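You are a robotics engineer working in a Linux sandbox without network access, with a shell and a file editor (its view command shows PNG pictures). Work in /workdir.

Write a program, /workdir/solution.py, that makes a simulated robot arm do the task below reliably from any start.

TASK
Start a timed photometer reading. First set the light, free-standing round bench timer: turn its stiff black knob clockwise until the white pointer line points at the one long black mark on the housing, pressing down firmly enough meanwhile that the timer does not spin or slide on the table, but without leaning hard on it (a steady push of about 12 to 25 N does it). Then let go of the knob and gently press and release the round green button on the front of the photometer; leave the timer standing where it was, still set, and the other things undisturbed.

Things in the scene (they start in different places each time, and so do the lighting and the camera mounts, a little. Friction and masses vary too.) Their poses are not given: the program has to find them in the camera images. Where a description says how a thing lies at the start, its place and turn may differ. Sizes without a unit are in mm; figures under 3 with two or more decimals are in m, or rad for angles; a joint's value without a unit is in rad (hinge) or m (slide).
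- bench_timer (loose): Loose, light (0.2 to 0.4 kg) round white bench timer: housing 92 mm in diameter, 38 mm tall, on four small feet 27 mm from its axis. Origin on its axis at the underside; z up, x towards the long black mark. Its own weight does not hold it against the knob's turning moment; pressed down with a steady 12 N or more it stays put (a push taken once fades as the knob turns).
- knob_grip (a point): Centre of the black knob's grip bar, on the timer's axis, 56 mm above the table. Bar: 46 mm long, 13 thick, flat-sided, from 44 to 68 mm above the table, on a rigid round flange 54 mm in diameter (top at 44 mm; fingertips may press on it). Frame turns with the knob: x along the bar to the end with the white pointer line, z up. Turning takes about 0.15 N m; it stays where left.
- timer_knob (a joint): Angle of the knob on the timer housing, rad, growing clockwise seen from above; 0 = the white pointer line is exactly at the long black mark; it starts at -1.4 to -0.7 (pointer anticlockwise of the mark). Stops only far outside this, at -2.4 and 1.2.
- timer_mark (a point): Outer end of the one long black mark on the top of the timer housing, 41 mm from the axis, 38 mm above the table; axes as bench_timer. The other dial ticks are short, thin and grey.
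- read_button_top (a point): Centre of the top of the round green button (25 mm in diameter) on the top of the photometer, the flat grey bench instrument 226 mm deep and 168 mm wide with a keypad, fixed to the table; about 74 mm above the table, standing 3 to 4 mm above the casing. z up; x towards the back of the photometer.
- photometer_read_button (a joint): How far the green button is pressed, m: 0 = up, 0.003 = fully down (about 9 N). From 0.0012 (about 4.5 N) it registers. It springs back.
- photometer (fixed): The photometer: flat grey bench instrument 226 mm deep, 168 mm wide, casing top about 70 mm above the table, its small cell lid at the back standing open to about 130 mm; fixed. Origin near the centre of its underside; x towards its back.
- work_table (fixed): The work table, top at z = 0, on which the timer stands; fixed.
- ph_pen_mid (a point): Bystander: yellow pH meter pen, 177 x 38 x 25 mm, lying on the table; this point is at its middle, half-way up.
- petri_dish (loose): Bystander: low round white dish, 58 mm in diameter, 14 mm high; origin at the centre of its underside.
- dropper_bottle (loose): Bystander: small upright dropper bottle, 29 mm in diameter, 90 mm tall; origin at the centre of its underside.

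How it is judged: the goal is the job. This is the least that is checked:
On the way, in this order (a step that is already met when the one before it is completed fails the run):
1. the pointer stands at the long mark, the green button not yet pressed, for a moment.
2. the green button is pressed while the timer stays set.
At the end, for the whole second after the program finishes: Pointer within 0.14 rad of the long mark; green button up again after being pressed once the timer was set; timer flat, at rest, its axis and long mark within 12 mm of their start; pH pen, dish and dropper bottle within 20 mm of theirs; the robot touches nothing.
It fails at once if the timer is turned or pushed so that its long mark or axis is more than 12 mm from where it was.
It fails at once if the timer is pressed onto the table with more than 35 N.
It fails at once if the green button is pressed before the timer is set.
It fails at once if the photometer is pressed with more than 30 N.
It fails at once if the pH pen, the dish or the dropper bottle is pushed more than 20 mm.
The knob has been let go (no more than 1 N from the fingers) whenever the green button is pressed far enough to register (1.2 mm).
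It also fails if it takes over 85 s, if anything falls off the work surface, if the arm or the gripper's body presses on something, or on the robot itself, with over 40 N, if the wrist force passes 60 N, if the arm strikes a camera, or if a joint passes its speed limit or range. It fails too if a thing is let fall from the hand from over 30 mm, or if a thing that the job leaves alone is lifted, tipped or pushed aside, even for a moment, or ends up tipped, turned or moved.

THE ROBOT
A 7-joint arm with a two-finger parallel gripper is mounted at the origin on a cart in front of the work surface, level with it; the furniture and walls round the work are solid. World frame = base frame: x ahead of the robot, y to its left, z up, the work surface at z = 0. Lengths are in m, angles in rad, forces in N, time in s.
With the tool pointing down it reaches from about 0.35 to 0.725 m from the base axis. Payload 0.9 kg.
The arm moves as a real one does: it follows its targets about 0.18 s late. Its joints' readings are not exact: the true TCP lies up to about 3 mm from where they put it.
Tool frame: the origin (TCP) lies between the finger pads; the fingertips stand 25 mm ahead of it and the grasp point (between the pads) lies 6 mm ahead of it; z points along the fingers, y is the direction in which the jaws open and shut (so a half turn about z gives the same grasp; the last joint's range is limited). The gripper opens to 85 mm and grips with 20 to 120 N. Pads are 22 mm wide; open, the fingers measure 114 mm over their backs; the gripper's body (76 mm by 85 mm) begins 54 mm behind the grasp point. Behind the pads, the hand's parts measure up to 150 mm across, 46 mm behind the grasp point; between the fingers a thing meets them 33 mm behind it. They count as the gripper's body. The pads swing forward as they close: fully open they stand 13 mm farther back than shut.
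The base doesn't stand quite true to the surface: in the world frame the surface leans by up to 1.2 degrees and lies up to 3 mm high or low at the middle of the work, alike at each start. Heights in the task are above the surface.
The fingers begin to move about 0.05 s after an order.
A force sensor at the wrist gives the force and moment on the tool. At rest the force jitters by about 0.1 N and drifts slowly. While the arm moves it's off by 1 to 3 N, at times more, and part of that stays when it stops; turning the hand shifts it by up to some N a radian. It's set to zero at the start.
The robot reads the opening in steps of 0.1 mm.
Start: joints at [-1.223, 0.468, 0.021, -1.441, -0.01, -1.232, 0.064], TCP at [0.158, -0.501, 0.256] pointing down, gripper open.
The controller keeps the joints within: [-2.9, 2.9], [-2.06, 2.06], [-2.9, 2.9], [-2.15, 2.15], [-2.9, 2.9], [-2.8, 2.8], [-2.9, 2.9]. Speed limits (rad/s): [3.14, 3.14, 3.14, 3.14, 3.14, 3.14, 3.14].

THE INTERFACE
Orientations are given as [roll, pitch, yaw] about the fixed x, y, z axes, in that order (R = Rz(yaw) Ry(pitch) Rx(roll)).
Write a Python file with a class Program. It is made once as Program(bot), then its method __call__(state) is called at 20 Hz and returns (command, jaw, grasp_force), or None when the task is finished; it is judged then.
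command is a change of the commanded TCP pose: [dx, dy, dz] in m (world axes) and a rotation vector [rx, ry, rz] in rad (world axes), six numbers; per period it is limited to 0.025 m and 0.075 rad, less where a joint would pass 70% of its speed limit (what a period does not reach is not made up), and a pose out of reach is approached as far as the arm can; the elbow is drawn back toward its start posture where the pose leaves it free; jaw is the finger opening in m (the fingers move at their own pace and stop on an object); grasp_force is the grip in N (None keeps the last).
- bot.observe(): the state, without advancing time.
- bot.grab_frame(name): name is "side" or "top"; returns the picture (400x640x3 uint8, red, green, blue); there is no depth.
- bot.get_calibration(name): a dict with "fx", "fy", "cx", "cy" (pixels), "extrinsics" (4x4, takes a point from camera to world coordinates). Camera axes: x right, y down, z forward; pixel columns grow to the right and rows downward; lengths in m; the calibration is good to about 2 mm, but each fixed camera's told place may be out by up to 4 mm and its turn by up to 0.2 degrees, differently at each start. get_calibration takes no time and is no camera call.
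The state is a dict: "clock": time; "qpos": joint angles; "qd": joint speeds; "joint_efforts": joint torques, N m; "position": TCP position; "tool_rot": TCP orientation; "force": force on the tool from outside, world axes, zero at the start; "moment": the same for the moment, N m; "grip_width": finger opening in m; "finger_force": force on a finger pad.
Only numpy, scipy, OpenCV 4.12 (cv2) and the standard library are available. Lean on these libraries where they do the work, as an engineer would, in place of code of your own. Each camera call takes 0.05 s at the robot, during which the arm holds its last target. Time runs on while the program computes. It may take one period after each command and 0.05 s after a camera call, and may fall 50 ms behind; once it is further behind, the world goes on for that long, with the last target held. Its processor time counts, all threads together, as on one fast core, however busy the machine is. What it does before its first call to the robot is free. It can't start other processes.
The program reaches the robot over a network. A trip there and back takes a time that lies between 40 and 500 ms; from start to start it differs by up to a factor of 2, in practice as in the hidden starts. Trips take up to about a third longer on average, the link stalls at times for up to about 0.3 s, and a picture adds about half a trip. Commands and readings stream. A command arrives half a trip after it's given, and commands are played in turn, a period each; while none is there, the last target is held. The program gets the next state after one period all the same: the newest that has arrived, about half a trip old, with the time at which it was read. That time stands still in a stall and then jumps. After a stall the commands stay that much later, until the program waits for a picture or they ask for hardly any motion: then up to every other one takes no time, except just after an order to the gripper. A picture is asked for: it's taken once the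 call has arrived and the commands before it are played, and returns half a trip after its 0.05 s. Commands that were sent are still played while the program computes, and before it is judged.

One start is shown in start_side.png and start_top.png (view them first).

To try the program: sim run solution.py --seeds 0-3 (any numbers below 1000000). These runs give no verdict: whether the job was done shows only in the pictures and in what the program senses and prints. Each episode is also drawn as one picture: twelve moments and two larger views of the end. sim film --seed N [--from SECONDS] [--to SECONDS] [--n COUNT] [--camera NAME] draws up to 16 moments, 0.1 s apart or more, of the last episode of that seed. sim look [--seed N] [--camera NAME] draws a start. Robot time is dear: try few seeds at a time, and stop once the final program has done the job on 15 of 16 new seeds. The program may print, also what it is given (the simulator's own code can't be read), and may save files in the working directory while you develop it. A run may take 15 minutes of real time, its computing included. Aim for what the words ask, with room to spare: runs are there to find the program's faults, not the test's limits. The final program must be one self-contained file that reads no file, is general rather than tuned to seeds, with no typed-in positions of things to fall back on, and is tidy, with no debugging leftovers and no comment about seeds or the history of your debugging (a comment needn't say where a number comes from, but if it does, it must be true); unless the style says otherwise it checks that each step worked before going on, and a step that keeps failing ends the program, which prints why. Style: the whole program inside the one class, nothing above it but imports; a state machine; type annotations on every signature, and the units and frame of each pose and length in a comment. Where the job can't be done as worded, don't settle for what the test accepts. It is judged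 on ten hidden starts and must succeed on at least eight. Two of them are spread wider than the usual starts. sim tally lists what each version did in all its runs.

View /workdir/start_side.png

View /workdir/start_top.png

```bash
cd /workdir; ls -la; sim --help; sim run --help; sim look --help; sim film --help; nproc; python3 -V
```

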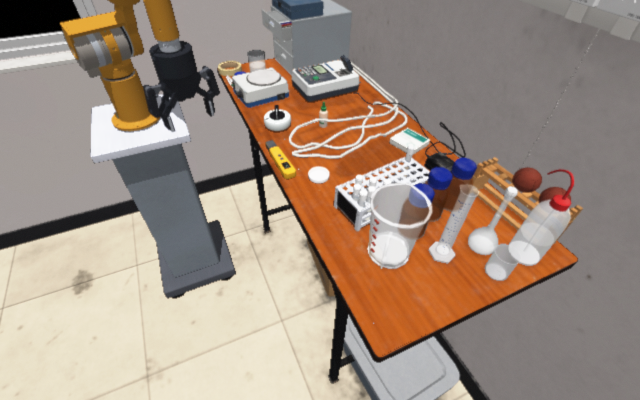

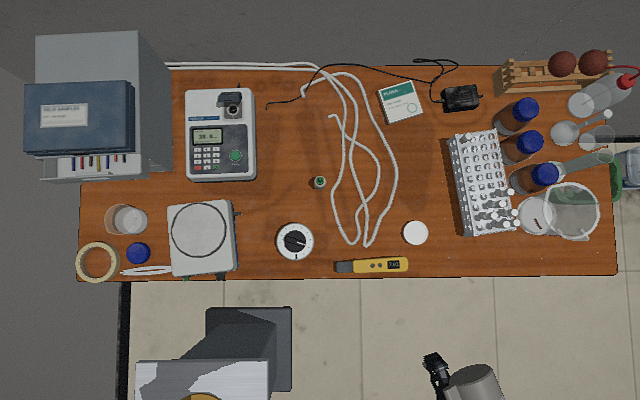

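```text
total 784
drwxr-xr-x  3 agent agent   4096 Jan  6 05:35 .
drwxr-xr-x 23 root  root    4096 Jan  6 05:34 ..
drwxr-xr-x  2 agent agent   4096 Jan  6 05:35 pics
-rw-r--r--  1 agent agent 343275 Jan  1  1970 start_side.png
-rw-r--r--  1 agent agent 444718 Jan  1  1970 start_top.png
usage: sim [-h] {run,look,film,tally} ...

positional arguments:
  {run,look,film,tally}

options:
  -h, --help            show this help message and exit
usage: sim run [-h] [--seeds SEEDS] [--film] program

positional arguments:
  program

options:
  -h, --help     show this help message and exit
  --seeds SEEDS
  --film
usage: sim look [-h] [--seed SEED] [--camera CAMERA]

options:
  -h, --help       show this help message and exit
  --seed SEED
  --camera CAMERA
usage: sim film [-h] [--seed SEED] [--from START] [--to STOP] [--n N]
                [--camera CAMERA]

options:
  -h, --help       show this help message and exit
  --seed SEED
  --from START
  --to STOP
  --n N
  --camera CAMERA
4
Python 3.13.15
```

```bash
cd /workdir; python3 -c "
import cv2,numpy as np
a=cv2.imread('start_top.png');b=cv2.imread('start_side.png')
z=lambda i:cv2.resize(i,(560,560),interpolation=cv2.INTER_CUBIC)
cv2.imwrite('z.png',np.hstack([z(a[211:271,265:325]),z(a[85:190,170:275]),z(b[90:150,248:308])]))"
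for s in 1 2 3; do sim look --seed $s --camera top; done; ls pics; sim tally
```

View /workdir/z.png

```text
picture: /workdir/pics/look_1.png
picture: /workdir/pics/look_2.png
picture: /workdir/pics/look_3.png
look_1.png
look_2.png
look_3.png
no runs yet
```

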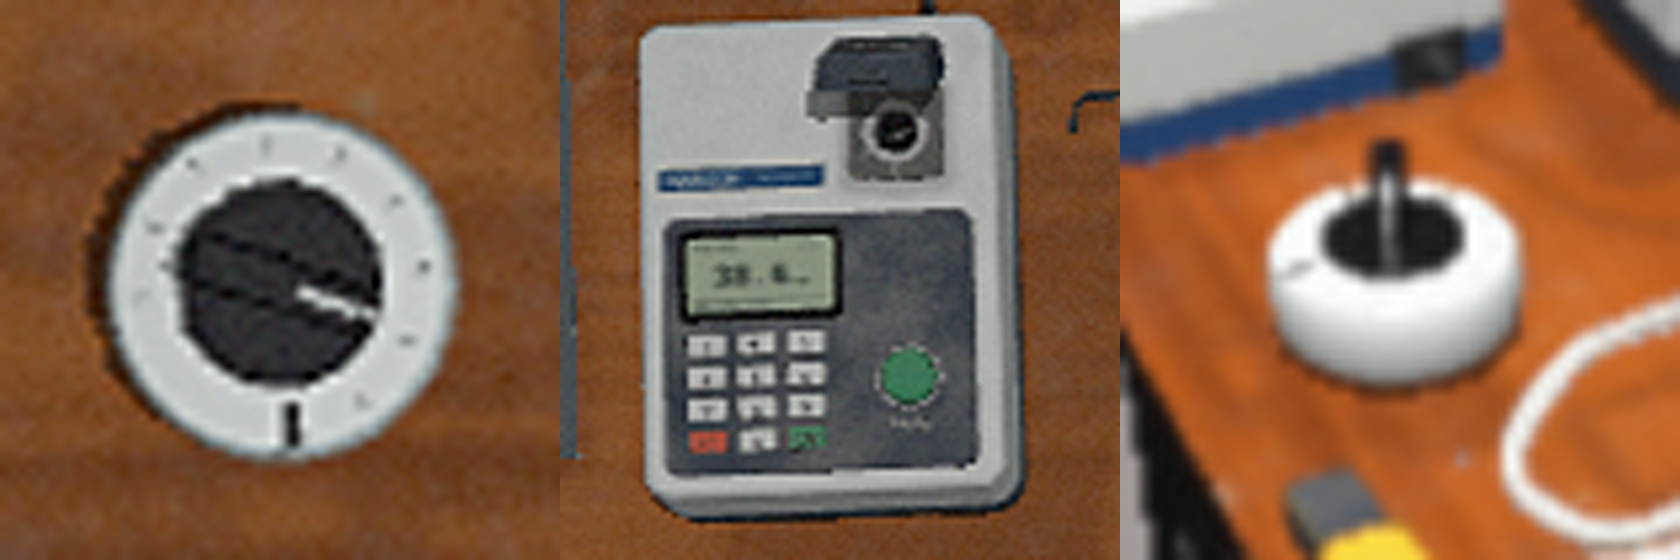

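```bash
cd /workdir; mkdir -p data; cat > grab.py <<'E'
import numpy as np, cv2, pickle, time
class Program:
    def __init__(s,bot):
        s.bot=bot
        st=bot.observe(); print(st)
        d={}
        for n in ('top','side'):
            d[n]=bot.grab_frame(n); d[n+'_cal']=bot.get_calibration(n); print(n,d[n+'_cal'], bot.observe()['clock'])
        d['top2']=bot.grab_frame('top')
        f='data/g_%d.pkl'%(time.time_ns()); print(f)
        pickle.dump(d,open(f,'wb'))
    def __call__(s,st): return None
E
time sim run grab.py --seeds 0-7 | head -120; ls data pics; python3 -c "
import cv2;print(cv2.imread('pics/look_1.png').shape)"
```

View /workdir/pics/look_1.png

```text
seed 0: ran (1.92 s)
  peaks (forces smoothed over 0.04 s; joint_speed as a share of its limit): {'wrist_N': 0.02, 'joint_speed': 0.0}
  printed:
    {'clock': 0.0, 'qpos': array([-1.22260628,  0.46906101,  0.02056015, -1.44210712, -0.00969026,
           -1.23199574,  0.06440373]), 'qd': array([-1.21638401e-03, -3.41338493e-04, -7.69463286e-04, -1.45739222e-04,
            2.21280467e-04,  2.23271220e-03, -2.96083268e-06]), 'joint_efforts': array([  0.08553998, -21.80865691,  -0.91044293,   8.1383218 ,
            -0.47436483,  -0.04029109,   0.02646586]), 'position': array([ 0.15802598, -0.50032737,  0.25567339]), 'tool_rot': array([-3.14152786e+00,  1.47785952e-03, -1.26493260e+00]), 'force': array([0., 0., 0.]), 'moment': array([-0.00382859, -0.00247647, -0.00575881]), 'finger_force': 0.0, 'grip_width': 0.08541}
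    top {'fx': 442.92579417362447, 'fy': 442.92579417362447, 'cx': 319.71553440234885, 'cy': 199.55363136292561, 'extrinsics': array([[ 0.00406456, -0.99491614,  0.10062477,  0.42399866],
           [-0.99984995, -0.00573783, -0.01634496, -0.25448279],
           [ 0.01683923, -0.10054324, -0.99479018,  1.10647412],
           [ 0.        ,  0.        ,  0.        ,  1.        ]])} 0.1417
    side {'fx': 340.8322374419774, 'fy': 340.8322374419774, 'cx': 316.6898071469052, 'cy': 200.2309094903364, 'extrinsics': array([[ 0.88907812, -0.33238313,  0.31474046,  0.11353115],
           [-0.45770217, -0.63500287,  0.62231831, -1.18056082],
           [-0.00698701, -0.69734698, -0.71669964,  0.64010173],
           [ 0.        ,  0.        ,  0.        ,  1.        ]])} 0.375
    data/g_1799213743385955971.pkl
seed 1: ran (1.89 s)
  peaks (forces smoothed over 0.04 s; joint_speed as a share of its limit): {'wrist_N': 0.02, 'joint_speed': 0.0}
  printed:
    {'clock': 0.0, 'qpos': array([-1.22260384,  0.46906325,  0.02055675, -1.44210955, -0.00968957,
           -1.23198928,  0.06439891]), 'qd': array([-1.06397811e-03,  4.57179408e-05,  1.21896777e-03,  7.55886646e-04,
            3.52106724e-04,  1.44160656e-03,  2.95630117e-04]), 'joint_efforts': array([  0.08940148, -21.77992367,  -0.89662981,   8.17252551,
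            -0.44876962,  -0.02925551,   0.02601597]), 'position': array([ 0.15802609, -0.50032797,  0.25567154]), 'tool_rot': array([-3.14152857e+00,  1.47605083e-03, -1.26492857e+00]), 'force': array([0., 0., 0.]), 'moment': array([ 0.00568285, -0.01300209,  0.0038468 ]), 'finger_force': 0.0, 'grip_width': 0.08541}
    top {'fx': 442.92579417362447, 'fy': 442.92579417362447, 'cx': 319.71553440234885, 'cy': 199.55363136292561, 'extrinsics': array([[-0.01937634, -0.99671224,  0.07867192,  0.42625605],
           [-0.99960645,  0.01771578, -0.02175073, -0.26597066],
           [ 0.02028549, -0.07906241, -0.99666325,  1.10375737],
           [ 0.        ,  0.        ,  0.        ,  1.        ]])} 0.1417
    side {'fx': 340.8322374419774, 'fy': 340.8322374419774, 'cx': 316.6898071469052, 'cy': 200.2309094903364, 'extrinsics': array([[ 0.89734393, -0.32390503,  0.29976558,  0.13099547],
           [-0.44132692, -0.66181328,  0.60599812, -1.17501534],
           [ 0.002103  , -0.67608336, -0.73682214,  0.66303035],
           [ 0.        ,  0.        ,  0.        ,  1.        ]])} 0.35
    data/g_1799213742494733914.pkl
seed 2: ran (1.9 s)
  peaks (forces smoothed over 0.04 s; joint_speed as a share of its limit): {'wrist_N': 0.02, 'joint_speed': 0.0}
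  printed:
    {'clock': 0.0, 'qpos': array([-1.22260055,  0.46906333,  0.02055832, -1.44210735, -0.00969223,
           -1.23198732,  0.06440053]), 'qd': array([ 4.75530048e-04,  4.61552038e-04,  7.18271912e-04, -9.05552038e-04,
            2.23447740e-04,  9.09816599e-04, -2.65372497e-05]), 'joint_efforts': array([ 8.50216192e-02, -2.18062975e+01, -9.39573912e-01,  8.13800839e+00,
           -4.66493050e-01, -3.83410079e-02, -4.61368549e-03]), 'position': array([ 0.15802833, -0.50032893,  0.25567225]), 'tool_rot': array([-3.14153011e+00,  1.47184833e-03, -1.26492465e+00]), 'force': array([0., 0., 0.]), 'moment': array([ 0.00143121,  0.00746669, -0.00406664]), 'finger_force': 0.0, 'grip_width': 0.08541}
    top {'fx': 442.92579417362447, 'fy': 442.92579417362447, 'cx': 319.71553440234885, 'cy': 199.55363136292561, 'extrinsics': array([[-0.02903511, -0.99484449,  0.09716693,  0.41070243],
           [-0.99952868,  0.02792666, -0.01274854, -0.27213676],
           [ 0.00996926, -0.09749129, -0.99518645,  1.13044579],
           [ 0.        ,  0.        ,  0.        ,  1.        ]])} 0.2333
    side {'fx': 340.8322374419774, 'fy': 340.8322374419774, 'cx': 316.6898071469052, 'cy': 200.2309094903364, 'extrinsics': array([[ 0.8972568 , -0.31642908,  0.30790074,  0.13553537],
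           [-0.44148698, -0.63605966,  0.63286441, -1.18137869],
           [-0.00441346, -0.70377607, -0.71040817,  0.65787133],
           [ 0.        ,  0.        ,  0.        ,  1.        ]])} 0.3917
    data/g_1799213742353802282.pkl
seed 3: ran (1.68 s)
  peaks (forces smoothed over 0.04 s; joint_speed as a share of its limit): {'wrist_N': 0.02, 'joint_speed': 0.0}
  printed:
    {'clock': 0.0, 'qpos': array([-1.22260292,  0.46906289,  0.02055588, -1.44210763, -0.00968628,
           -1.23199056,  0.0644013 ]), 'qd': array([-6.84956168e-05,  6.67247013e-04, -1.11988794e-04, -6.62889874e-04,
           -2.81488374e-04,  1.63565669e-05, -1.62451055e-04]), 'joint_efforts': array([ 1.14193350e-01, -2.17940274e+01, -9.24572603e-01,  8.11176768e+00,
           -4.67240062e-01, -2.16635131e-02,  3.20127240e-02]), 'position': array([ 0.15802706, -0.50032791,  0.25567225]), 'tool_rot': array([-3.14152583e+00,  1.47523870e-03, -1.26493194e+00]), 'force': array([0., 0., 0.]), 'moment': array([-0.00378218, -0.00525792, -0.00804027]), 'finger_force': 0.0, 'grip_width': 0.08541}
    top {'fx': 442.92579417362447, 'fy': 442.92579417362447, 'cx': 319.71553440234885, 'cy': 199.55363136292561, 'extrinsics': array([[-0.01256978, -0.9962645 ,  0.08543444,  0.42619802],
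           [-0.99986039,  0.01158236, -0.0120435 , -0.27275729],
           [ 0.01100898, -0.0855739 , -0.996271  ,  1.12583542],
           [ 0.        ,  0.        ,  0.        ,  1.        ]])} 0.1
    side {'fx': 340.8322374419774, 'fy': 340.8322374419774, 'cx': 316.6898071469052, 'cy': 200.2309094903364, 'extrinsics': array([[ 0.90474187, -0.28583268,  0.3158193 ,  0.11315165],
           [-0.4248822 , -0.65829032,  0.62139277, -1.18478361],
           [ 0.03028642, -0.69638605, -0.71702803,  0.6542088 ],
           [ 0.        ,  0.        ,  0.        ,  1.        ]])} 0.2333
    data/g_1799213742359264822.pkl
seed 4: ran (1.81 s)
  peaks (forces smoothed over 0.04 s; joint_speed as a share of its limit): {'wrist_N': 0.02, 'joint_speed': 0.0}
  printed:
    {'clock': 0.0, 'qpos': array([-1.22260326,  0.46906335,  0.02055763, -1.44210567, -0.00968906,
           -1.23199073,  0.064396  ]), 'qd': array([-0.0004755 , -0.00037252, -0.00038479,  0.00010006,  0.00011824,
            0.00044173, -0.00016515]), 'joint_efforts': array([ 9.53330421e-02, -2.18295515e+01, -9.35072662e-01,  8.14327773e+00,
           -4.80311170e-01, -5.14279264e-04, -1.15743098e-02]), 'position': array([ 0.1580273 , -0.5003288 ,  0.25567268]), 'tool_rot': array([-3.14152755e+00,  1.47377370e-03, -1.26492451e+00]), 'force': array([0., 0., 0.]), 'moment': array([ 0.01493413, -0.01072632,  0.01603755]), 'finger_force': 0.0, 'grip_width': 0.08541}
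    top {'fx': 442.92579417362447, 'fy': 442.92579417362447, 'cx': 319.71553440234885, 'cy': 199.55363136292561, 'extrinsics': array([[-0.03157519, -0.99426828,  0.10214492,  0.4280428 ],
           [-0.99930586,  0.02938244, -0.0229012 , -0.26751147],
           [ 0.01976867, -0.10279713, -0.99450588,  1.10125702],
           [ 0.        ,  0.        ,  0.        ,  1.        ]])} 0.1167
    side {'fx': 340.8322374419774, 'fy': 340.8322374419774, 'cx': 316.6898071469052, 'cy': 200.2309094903364, 'extrinsics': array([[ 0.89746401, -0.30333903,  0.3202246 ,  0.12010372],
           [-0.44040391, -0.6566441 ,  0.6122605 , -1.17304915],
           [ 0.02455109, -0.69050993, -0.72290614,  0.66347752],
           [ 0.        ,  0.        ,  0.        ,  1.        ]])} 0.2917
    data/g_1799213749273070670.pkl
seed 5: ran (2.06 s)
  peaks (forces smoothed over 0.04 s; joint_speed as a share of its limit): {'wrist_N': 0.02, 'joint_speed': 0.0}
  printed:
    {'clock': 0.0, 'qpos': array([-1.22260274,  0.46906076,  0.02055699, -1.44211135, -0.00968859,
           -1.2319938 ,  0.06439526]), 'qd': array([-0.00068536, -0.00083356,  0.00041062, -0.00016199,  0.00017791,
           -0.00066398, -0.00076942]), 'joint_efforts': array([  0.10731761, -21.83653029,  -0.90873819,   8.09854193,
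            -0.48549615,  -0.04547686,   0.03819146]), 'position': array([ 0.15802628, -0.50032584,  0.25567221]), 'tool_rot': array([-3.14152783e+00,  1.47993903e-03, -1.26492391e+00]), 'force': array([0., 0., 0.]), 'moment': array([-0.0012621 ,  0.00337826,  0.00541538]), 'finger_force': 0.0, 'grip_width': 0.08541}
    top {'fx': 442.92579417362447, 'fy': 442.92579417362447, 'cx': 319.71553440234885, 'cy': 199.55363136292561, 'extrinsics': array([[-0.01850125, -0.99407179,  0.10713999,  0.40175396],
           [-0.9996924 ,  0.01662197, -0.01840702, -0.26652159],
           [ 0.01651702, -0.10744758, -0.99407354,  1.13059486],
           [ 0.        ,  0.        ,  0.        ,  1.        ]])} 0.1167
    side {'fx': 340.8322374419774, 'fy': 340.8322374419774, 'cx': 316.6898071469052, 'cy': 200.2309094903364, 'extrinsics': array([[ 0.90779646, -0.30361686,  0.28934822,  0.14309265],
           [-0.41936702, -0.64710515,  0.63669948, -1.18524152],
           [-0.00607398, -0.69933663, -0.71476666,  0.64798602],
           [ 0.        ,  0.        ,  0.        ,  1.        ]])} 0.4917
    data/g_1799213749179388685.pkl
seed 6: ran (1.76 s)
  peaks (forces smoothed over 0.04 s; joint_speed as a share of its limit): {'wrist_N': 0.02, 'joint_speed': 0.0}
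  printed:
    {'clock': 0.0, 'qpos': array([-1.2226065 ,  0.46906036,  0.0205569 , -1.44210867, -0.00969304,
           -1.23198774,  0.06439949]), 'qd': array([-1.05454621e-04, -4.54111134e-04, -2.38899053e-04,  1.77152184e-04,
           -6.93622232e-05,  3.78051139e-04, -6.64532985e-05]), 'joint_efforts': array([ 1.19700226e-01, -2.17814126e+01, -9.09216688e-01,  8.14347627e+00,
           -4.98192639e-01, -2.36127308e-02,  5.95498408e-03]), 'position': array([ 0.15802427, -0.50032947,  0.25567347]), 'tool_rot': array([-3.14153149e+00,  1.47054643e-03, -1.26493053e+00]), 'force': array([0., 0., 0.]), 'moment': array([0.00657018, 0.00239096, 0.00304729]), 'finger_force': 0.0, 'grip_width': 0.08541}
    top {'fx': 442.92579417362447, 'fy': 442.92579417362447, 'cx': 319.71553440234885, 'cy': 199.55363136292561, 'extrinsics': array([[ 0.02303595, -0.99523507,  0.09474437,  0.41041941],
           [-0.99965786, -0.02410498, -0.01015412, -0.28575016],
           [ 0.01238955, -0.09447805, -0.99544985,  1.13037574],
           [ 0.        ,  0.        ,  0.        ,  1.        ]])} 0.1167
    side {'fx': 340.8322374419774, 'fy': 340.8322374419774, 'cx': 316.6898071469052, 'cy': 200.2309094903364, 'extrinsics': array([[ 0.90299709, -0.29928397,  0.30826184,  0.1171382 ],
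           [-0.42944779, -0.6505482 ,  0.62638777, -1.18715596],
           [ 0.01307137, -0.6980087 , -0.71596997,  0.66285796],
           [ 0.        ,  0.        ,  0.        ,  1.        ]])} 0.275
    data/g_1799213748929723260.pkl
seed 7: ran (1.72 s)
  peaks (forces smoothed over 0.04 s; joint_speed as a share of its limit): {'wrist_N': 0.02, 'joint_speed': 0.0}
  printed:
    {'clock': 0.0, 'qpos': array([-1.22260561,  0.46906344,  0.02055638, -1.44211229, -0.00968904,
           -1.23199301,  0.06439936]), 'qd': array([-0.00012698,  0.00018178,  0.00094897, -0.00074304,  0.00010257,
            0.00105824, -0.00055544]), 'joint_efforts': array([  0.14449774, -21.82622132,  -0.9570045 ,   8.17006586,
            -0.4824238 ,  -0.07118226,   0.02857769]), 'position': array([ 0.15802441, -0.50032626,  0.25567055]), 'tool_rot': array([-3.14152865e+00,  1.48271935e-03, -1.26493127e+00]), 'force': array([0., 0., 0.]), 'moment': array([-0.00802004,  0.0053709 ,  0.01455012]), 'finger_force': 0.0, 'grip_width': 0.08541}
    top {'fx': 442.92579417362447, 'fy': 442.92579417362447, 'cx': 319.71553440234885, 'cy': 199.55363136292561, 'extrinsics': array([[-0.01670443, -0.99635898,  0.08360469,  0.42808932],
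data:
g_1799213742353802282.pkl
g_1799213742359264822.pkl
g_1799213742494733914.pkl
g_1799213743385955971.pkl
g_1799213748929723260.pkl
g_1799213749179388685.pkl
g_1799213749273070670.pkl
g_1799213750221917133.pkl

pics:
look_1.png
look_2.png
look_3.png
(400, 640, 3)

real	0m13.064s
user	0m0.047s
sys	0m0.005s
```

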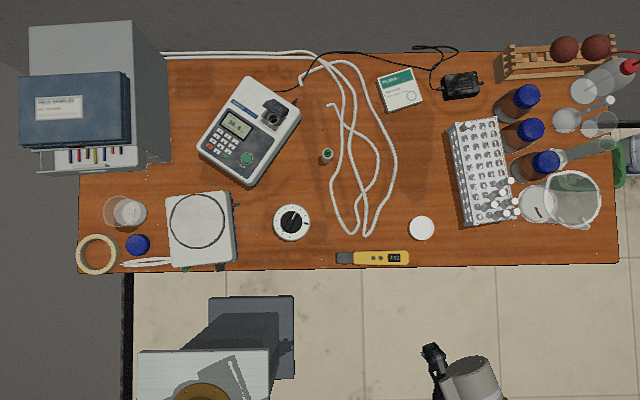

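```bash
cd /workdir; for s in $(seq 10 33); do sim look --seed $s --camera top >/dev/null; done; python3 -c "
import cv2,numpy as np
I=[cv2.imread(f'pics/look_{s}.png')[50:300,150:450] for s in range(10,34)]
cv2.imwrite('z.png',np.vstack([np.hstack(I[i*6:i*6+6]) for i in range(4)]))"
```

View /workdir/z.png

```text
[ WARN:0@0.150] global loadsave.cpp:275 findDecoder imread_('pics/look_28.png'): can't open/read file: check file path/integrity
Traceback (most recent call last):
  File "<string>", line 3, in <module>
    I=[cv2.imread(f'pics/look_{s}.png')[50:300,150:450] for s in range(10,34)]
       ~~~~~~~~~~~~~~~~~~~~~~~~~~~~~~~~^^^^^^^^^^^^^^^^
TypeError: 'NoneType' object is not subscriptable
```

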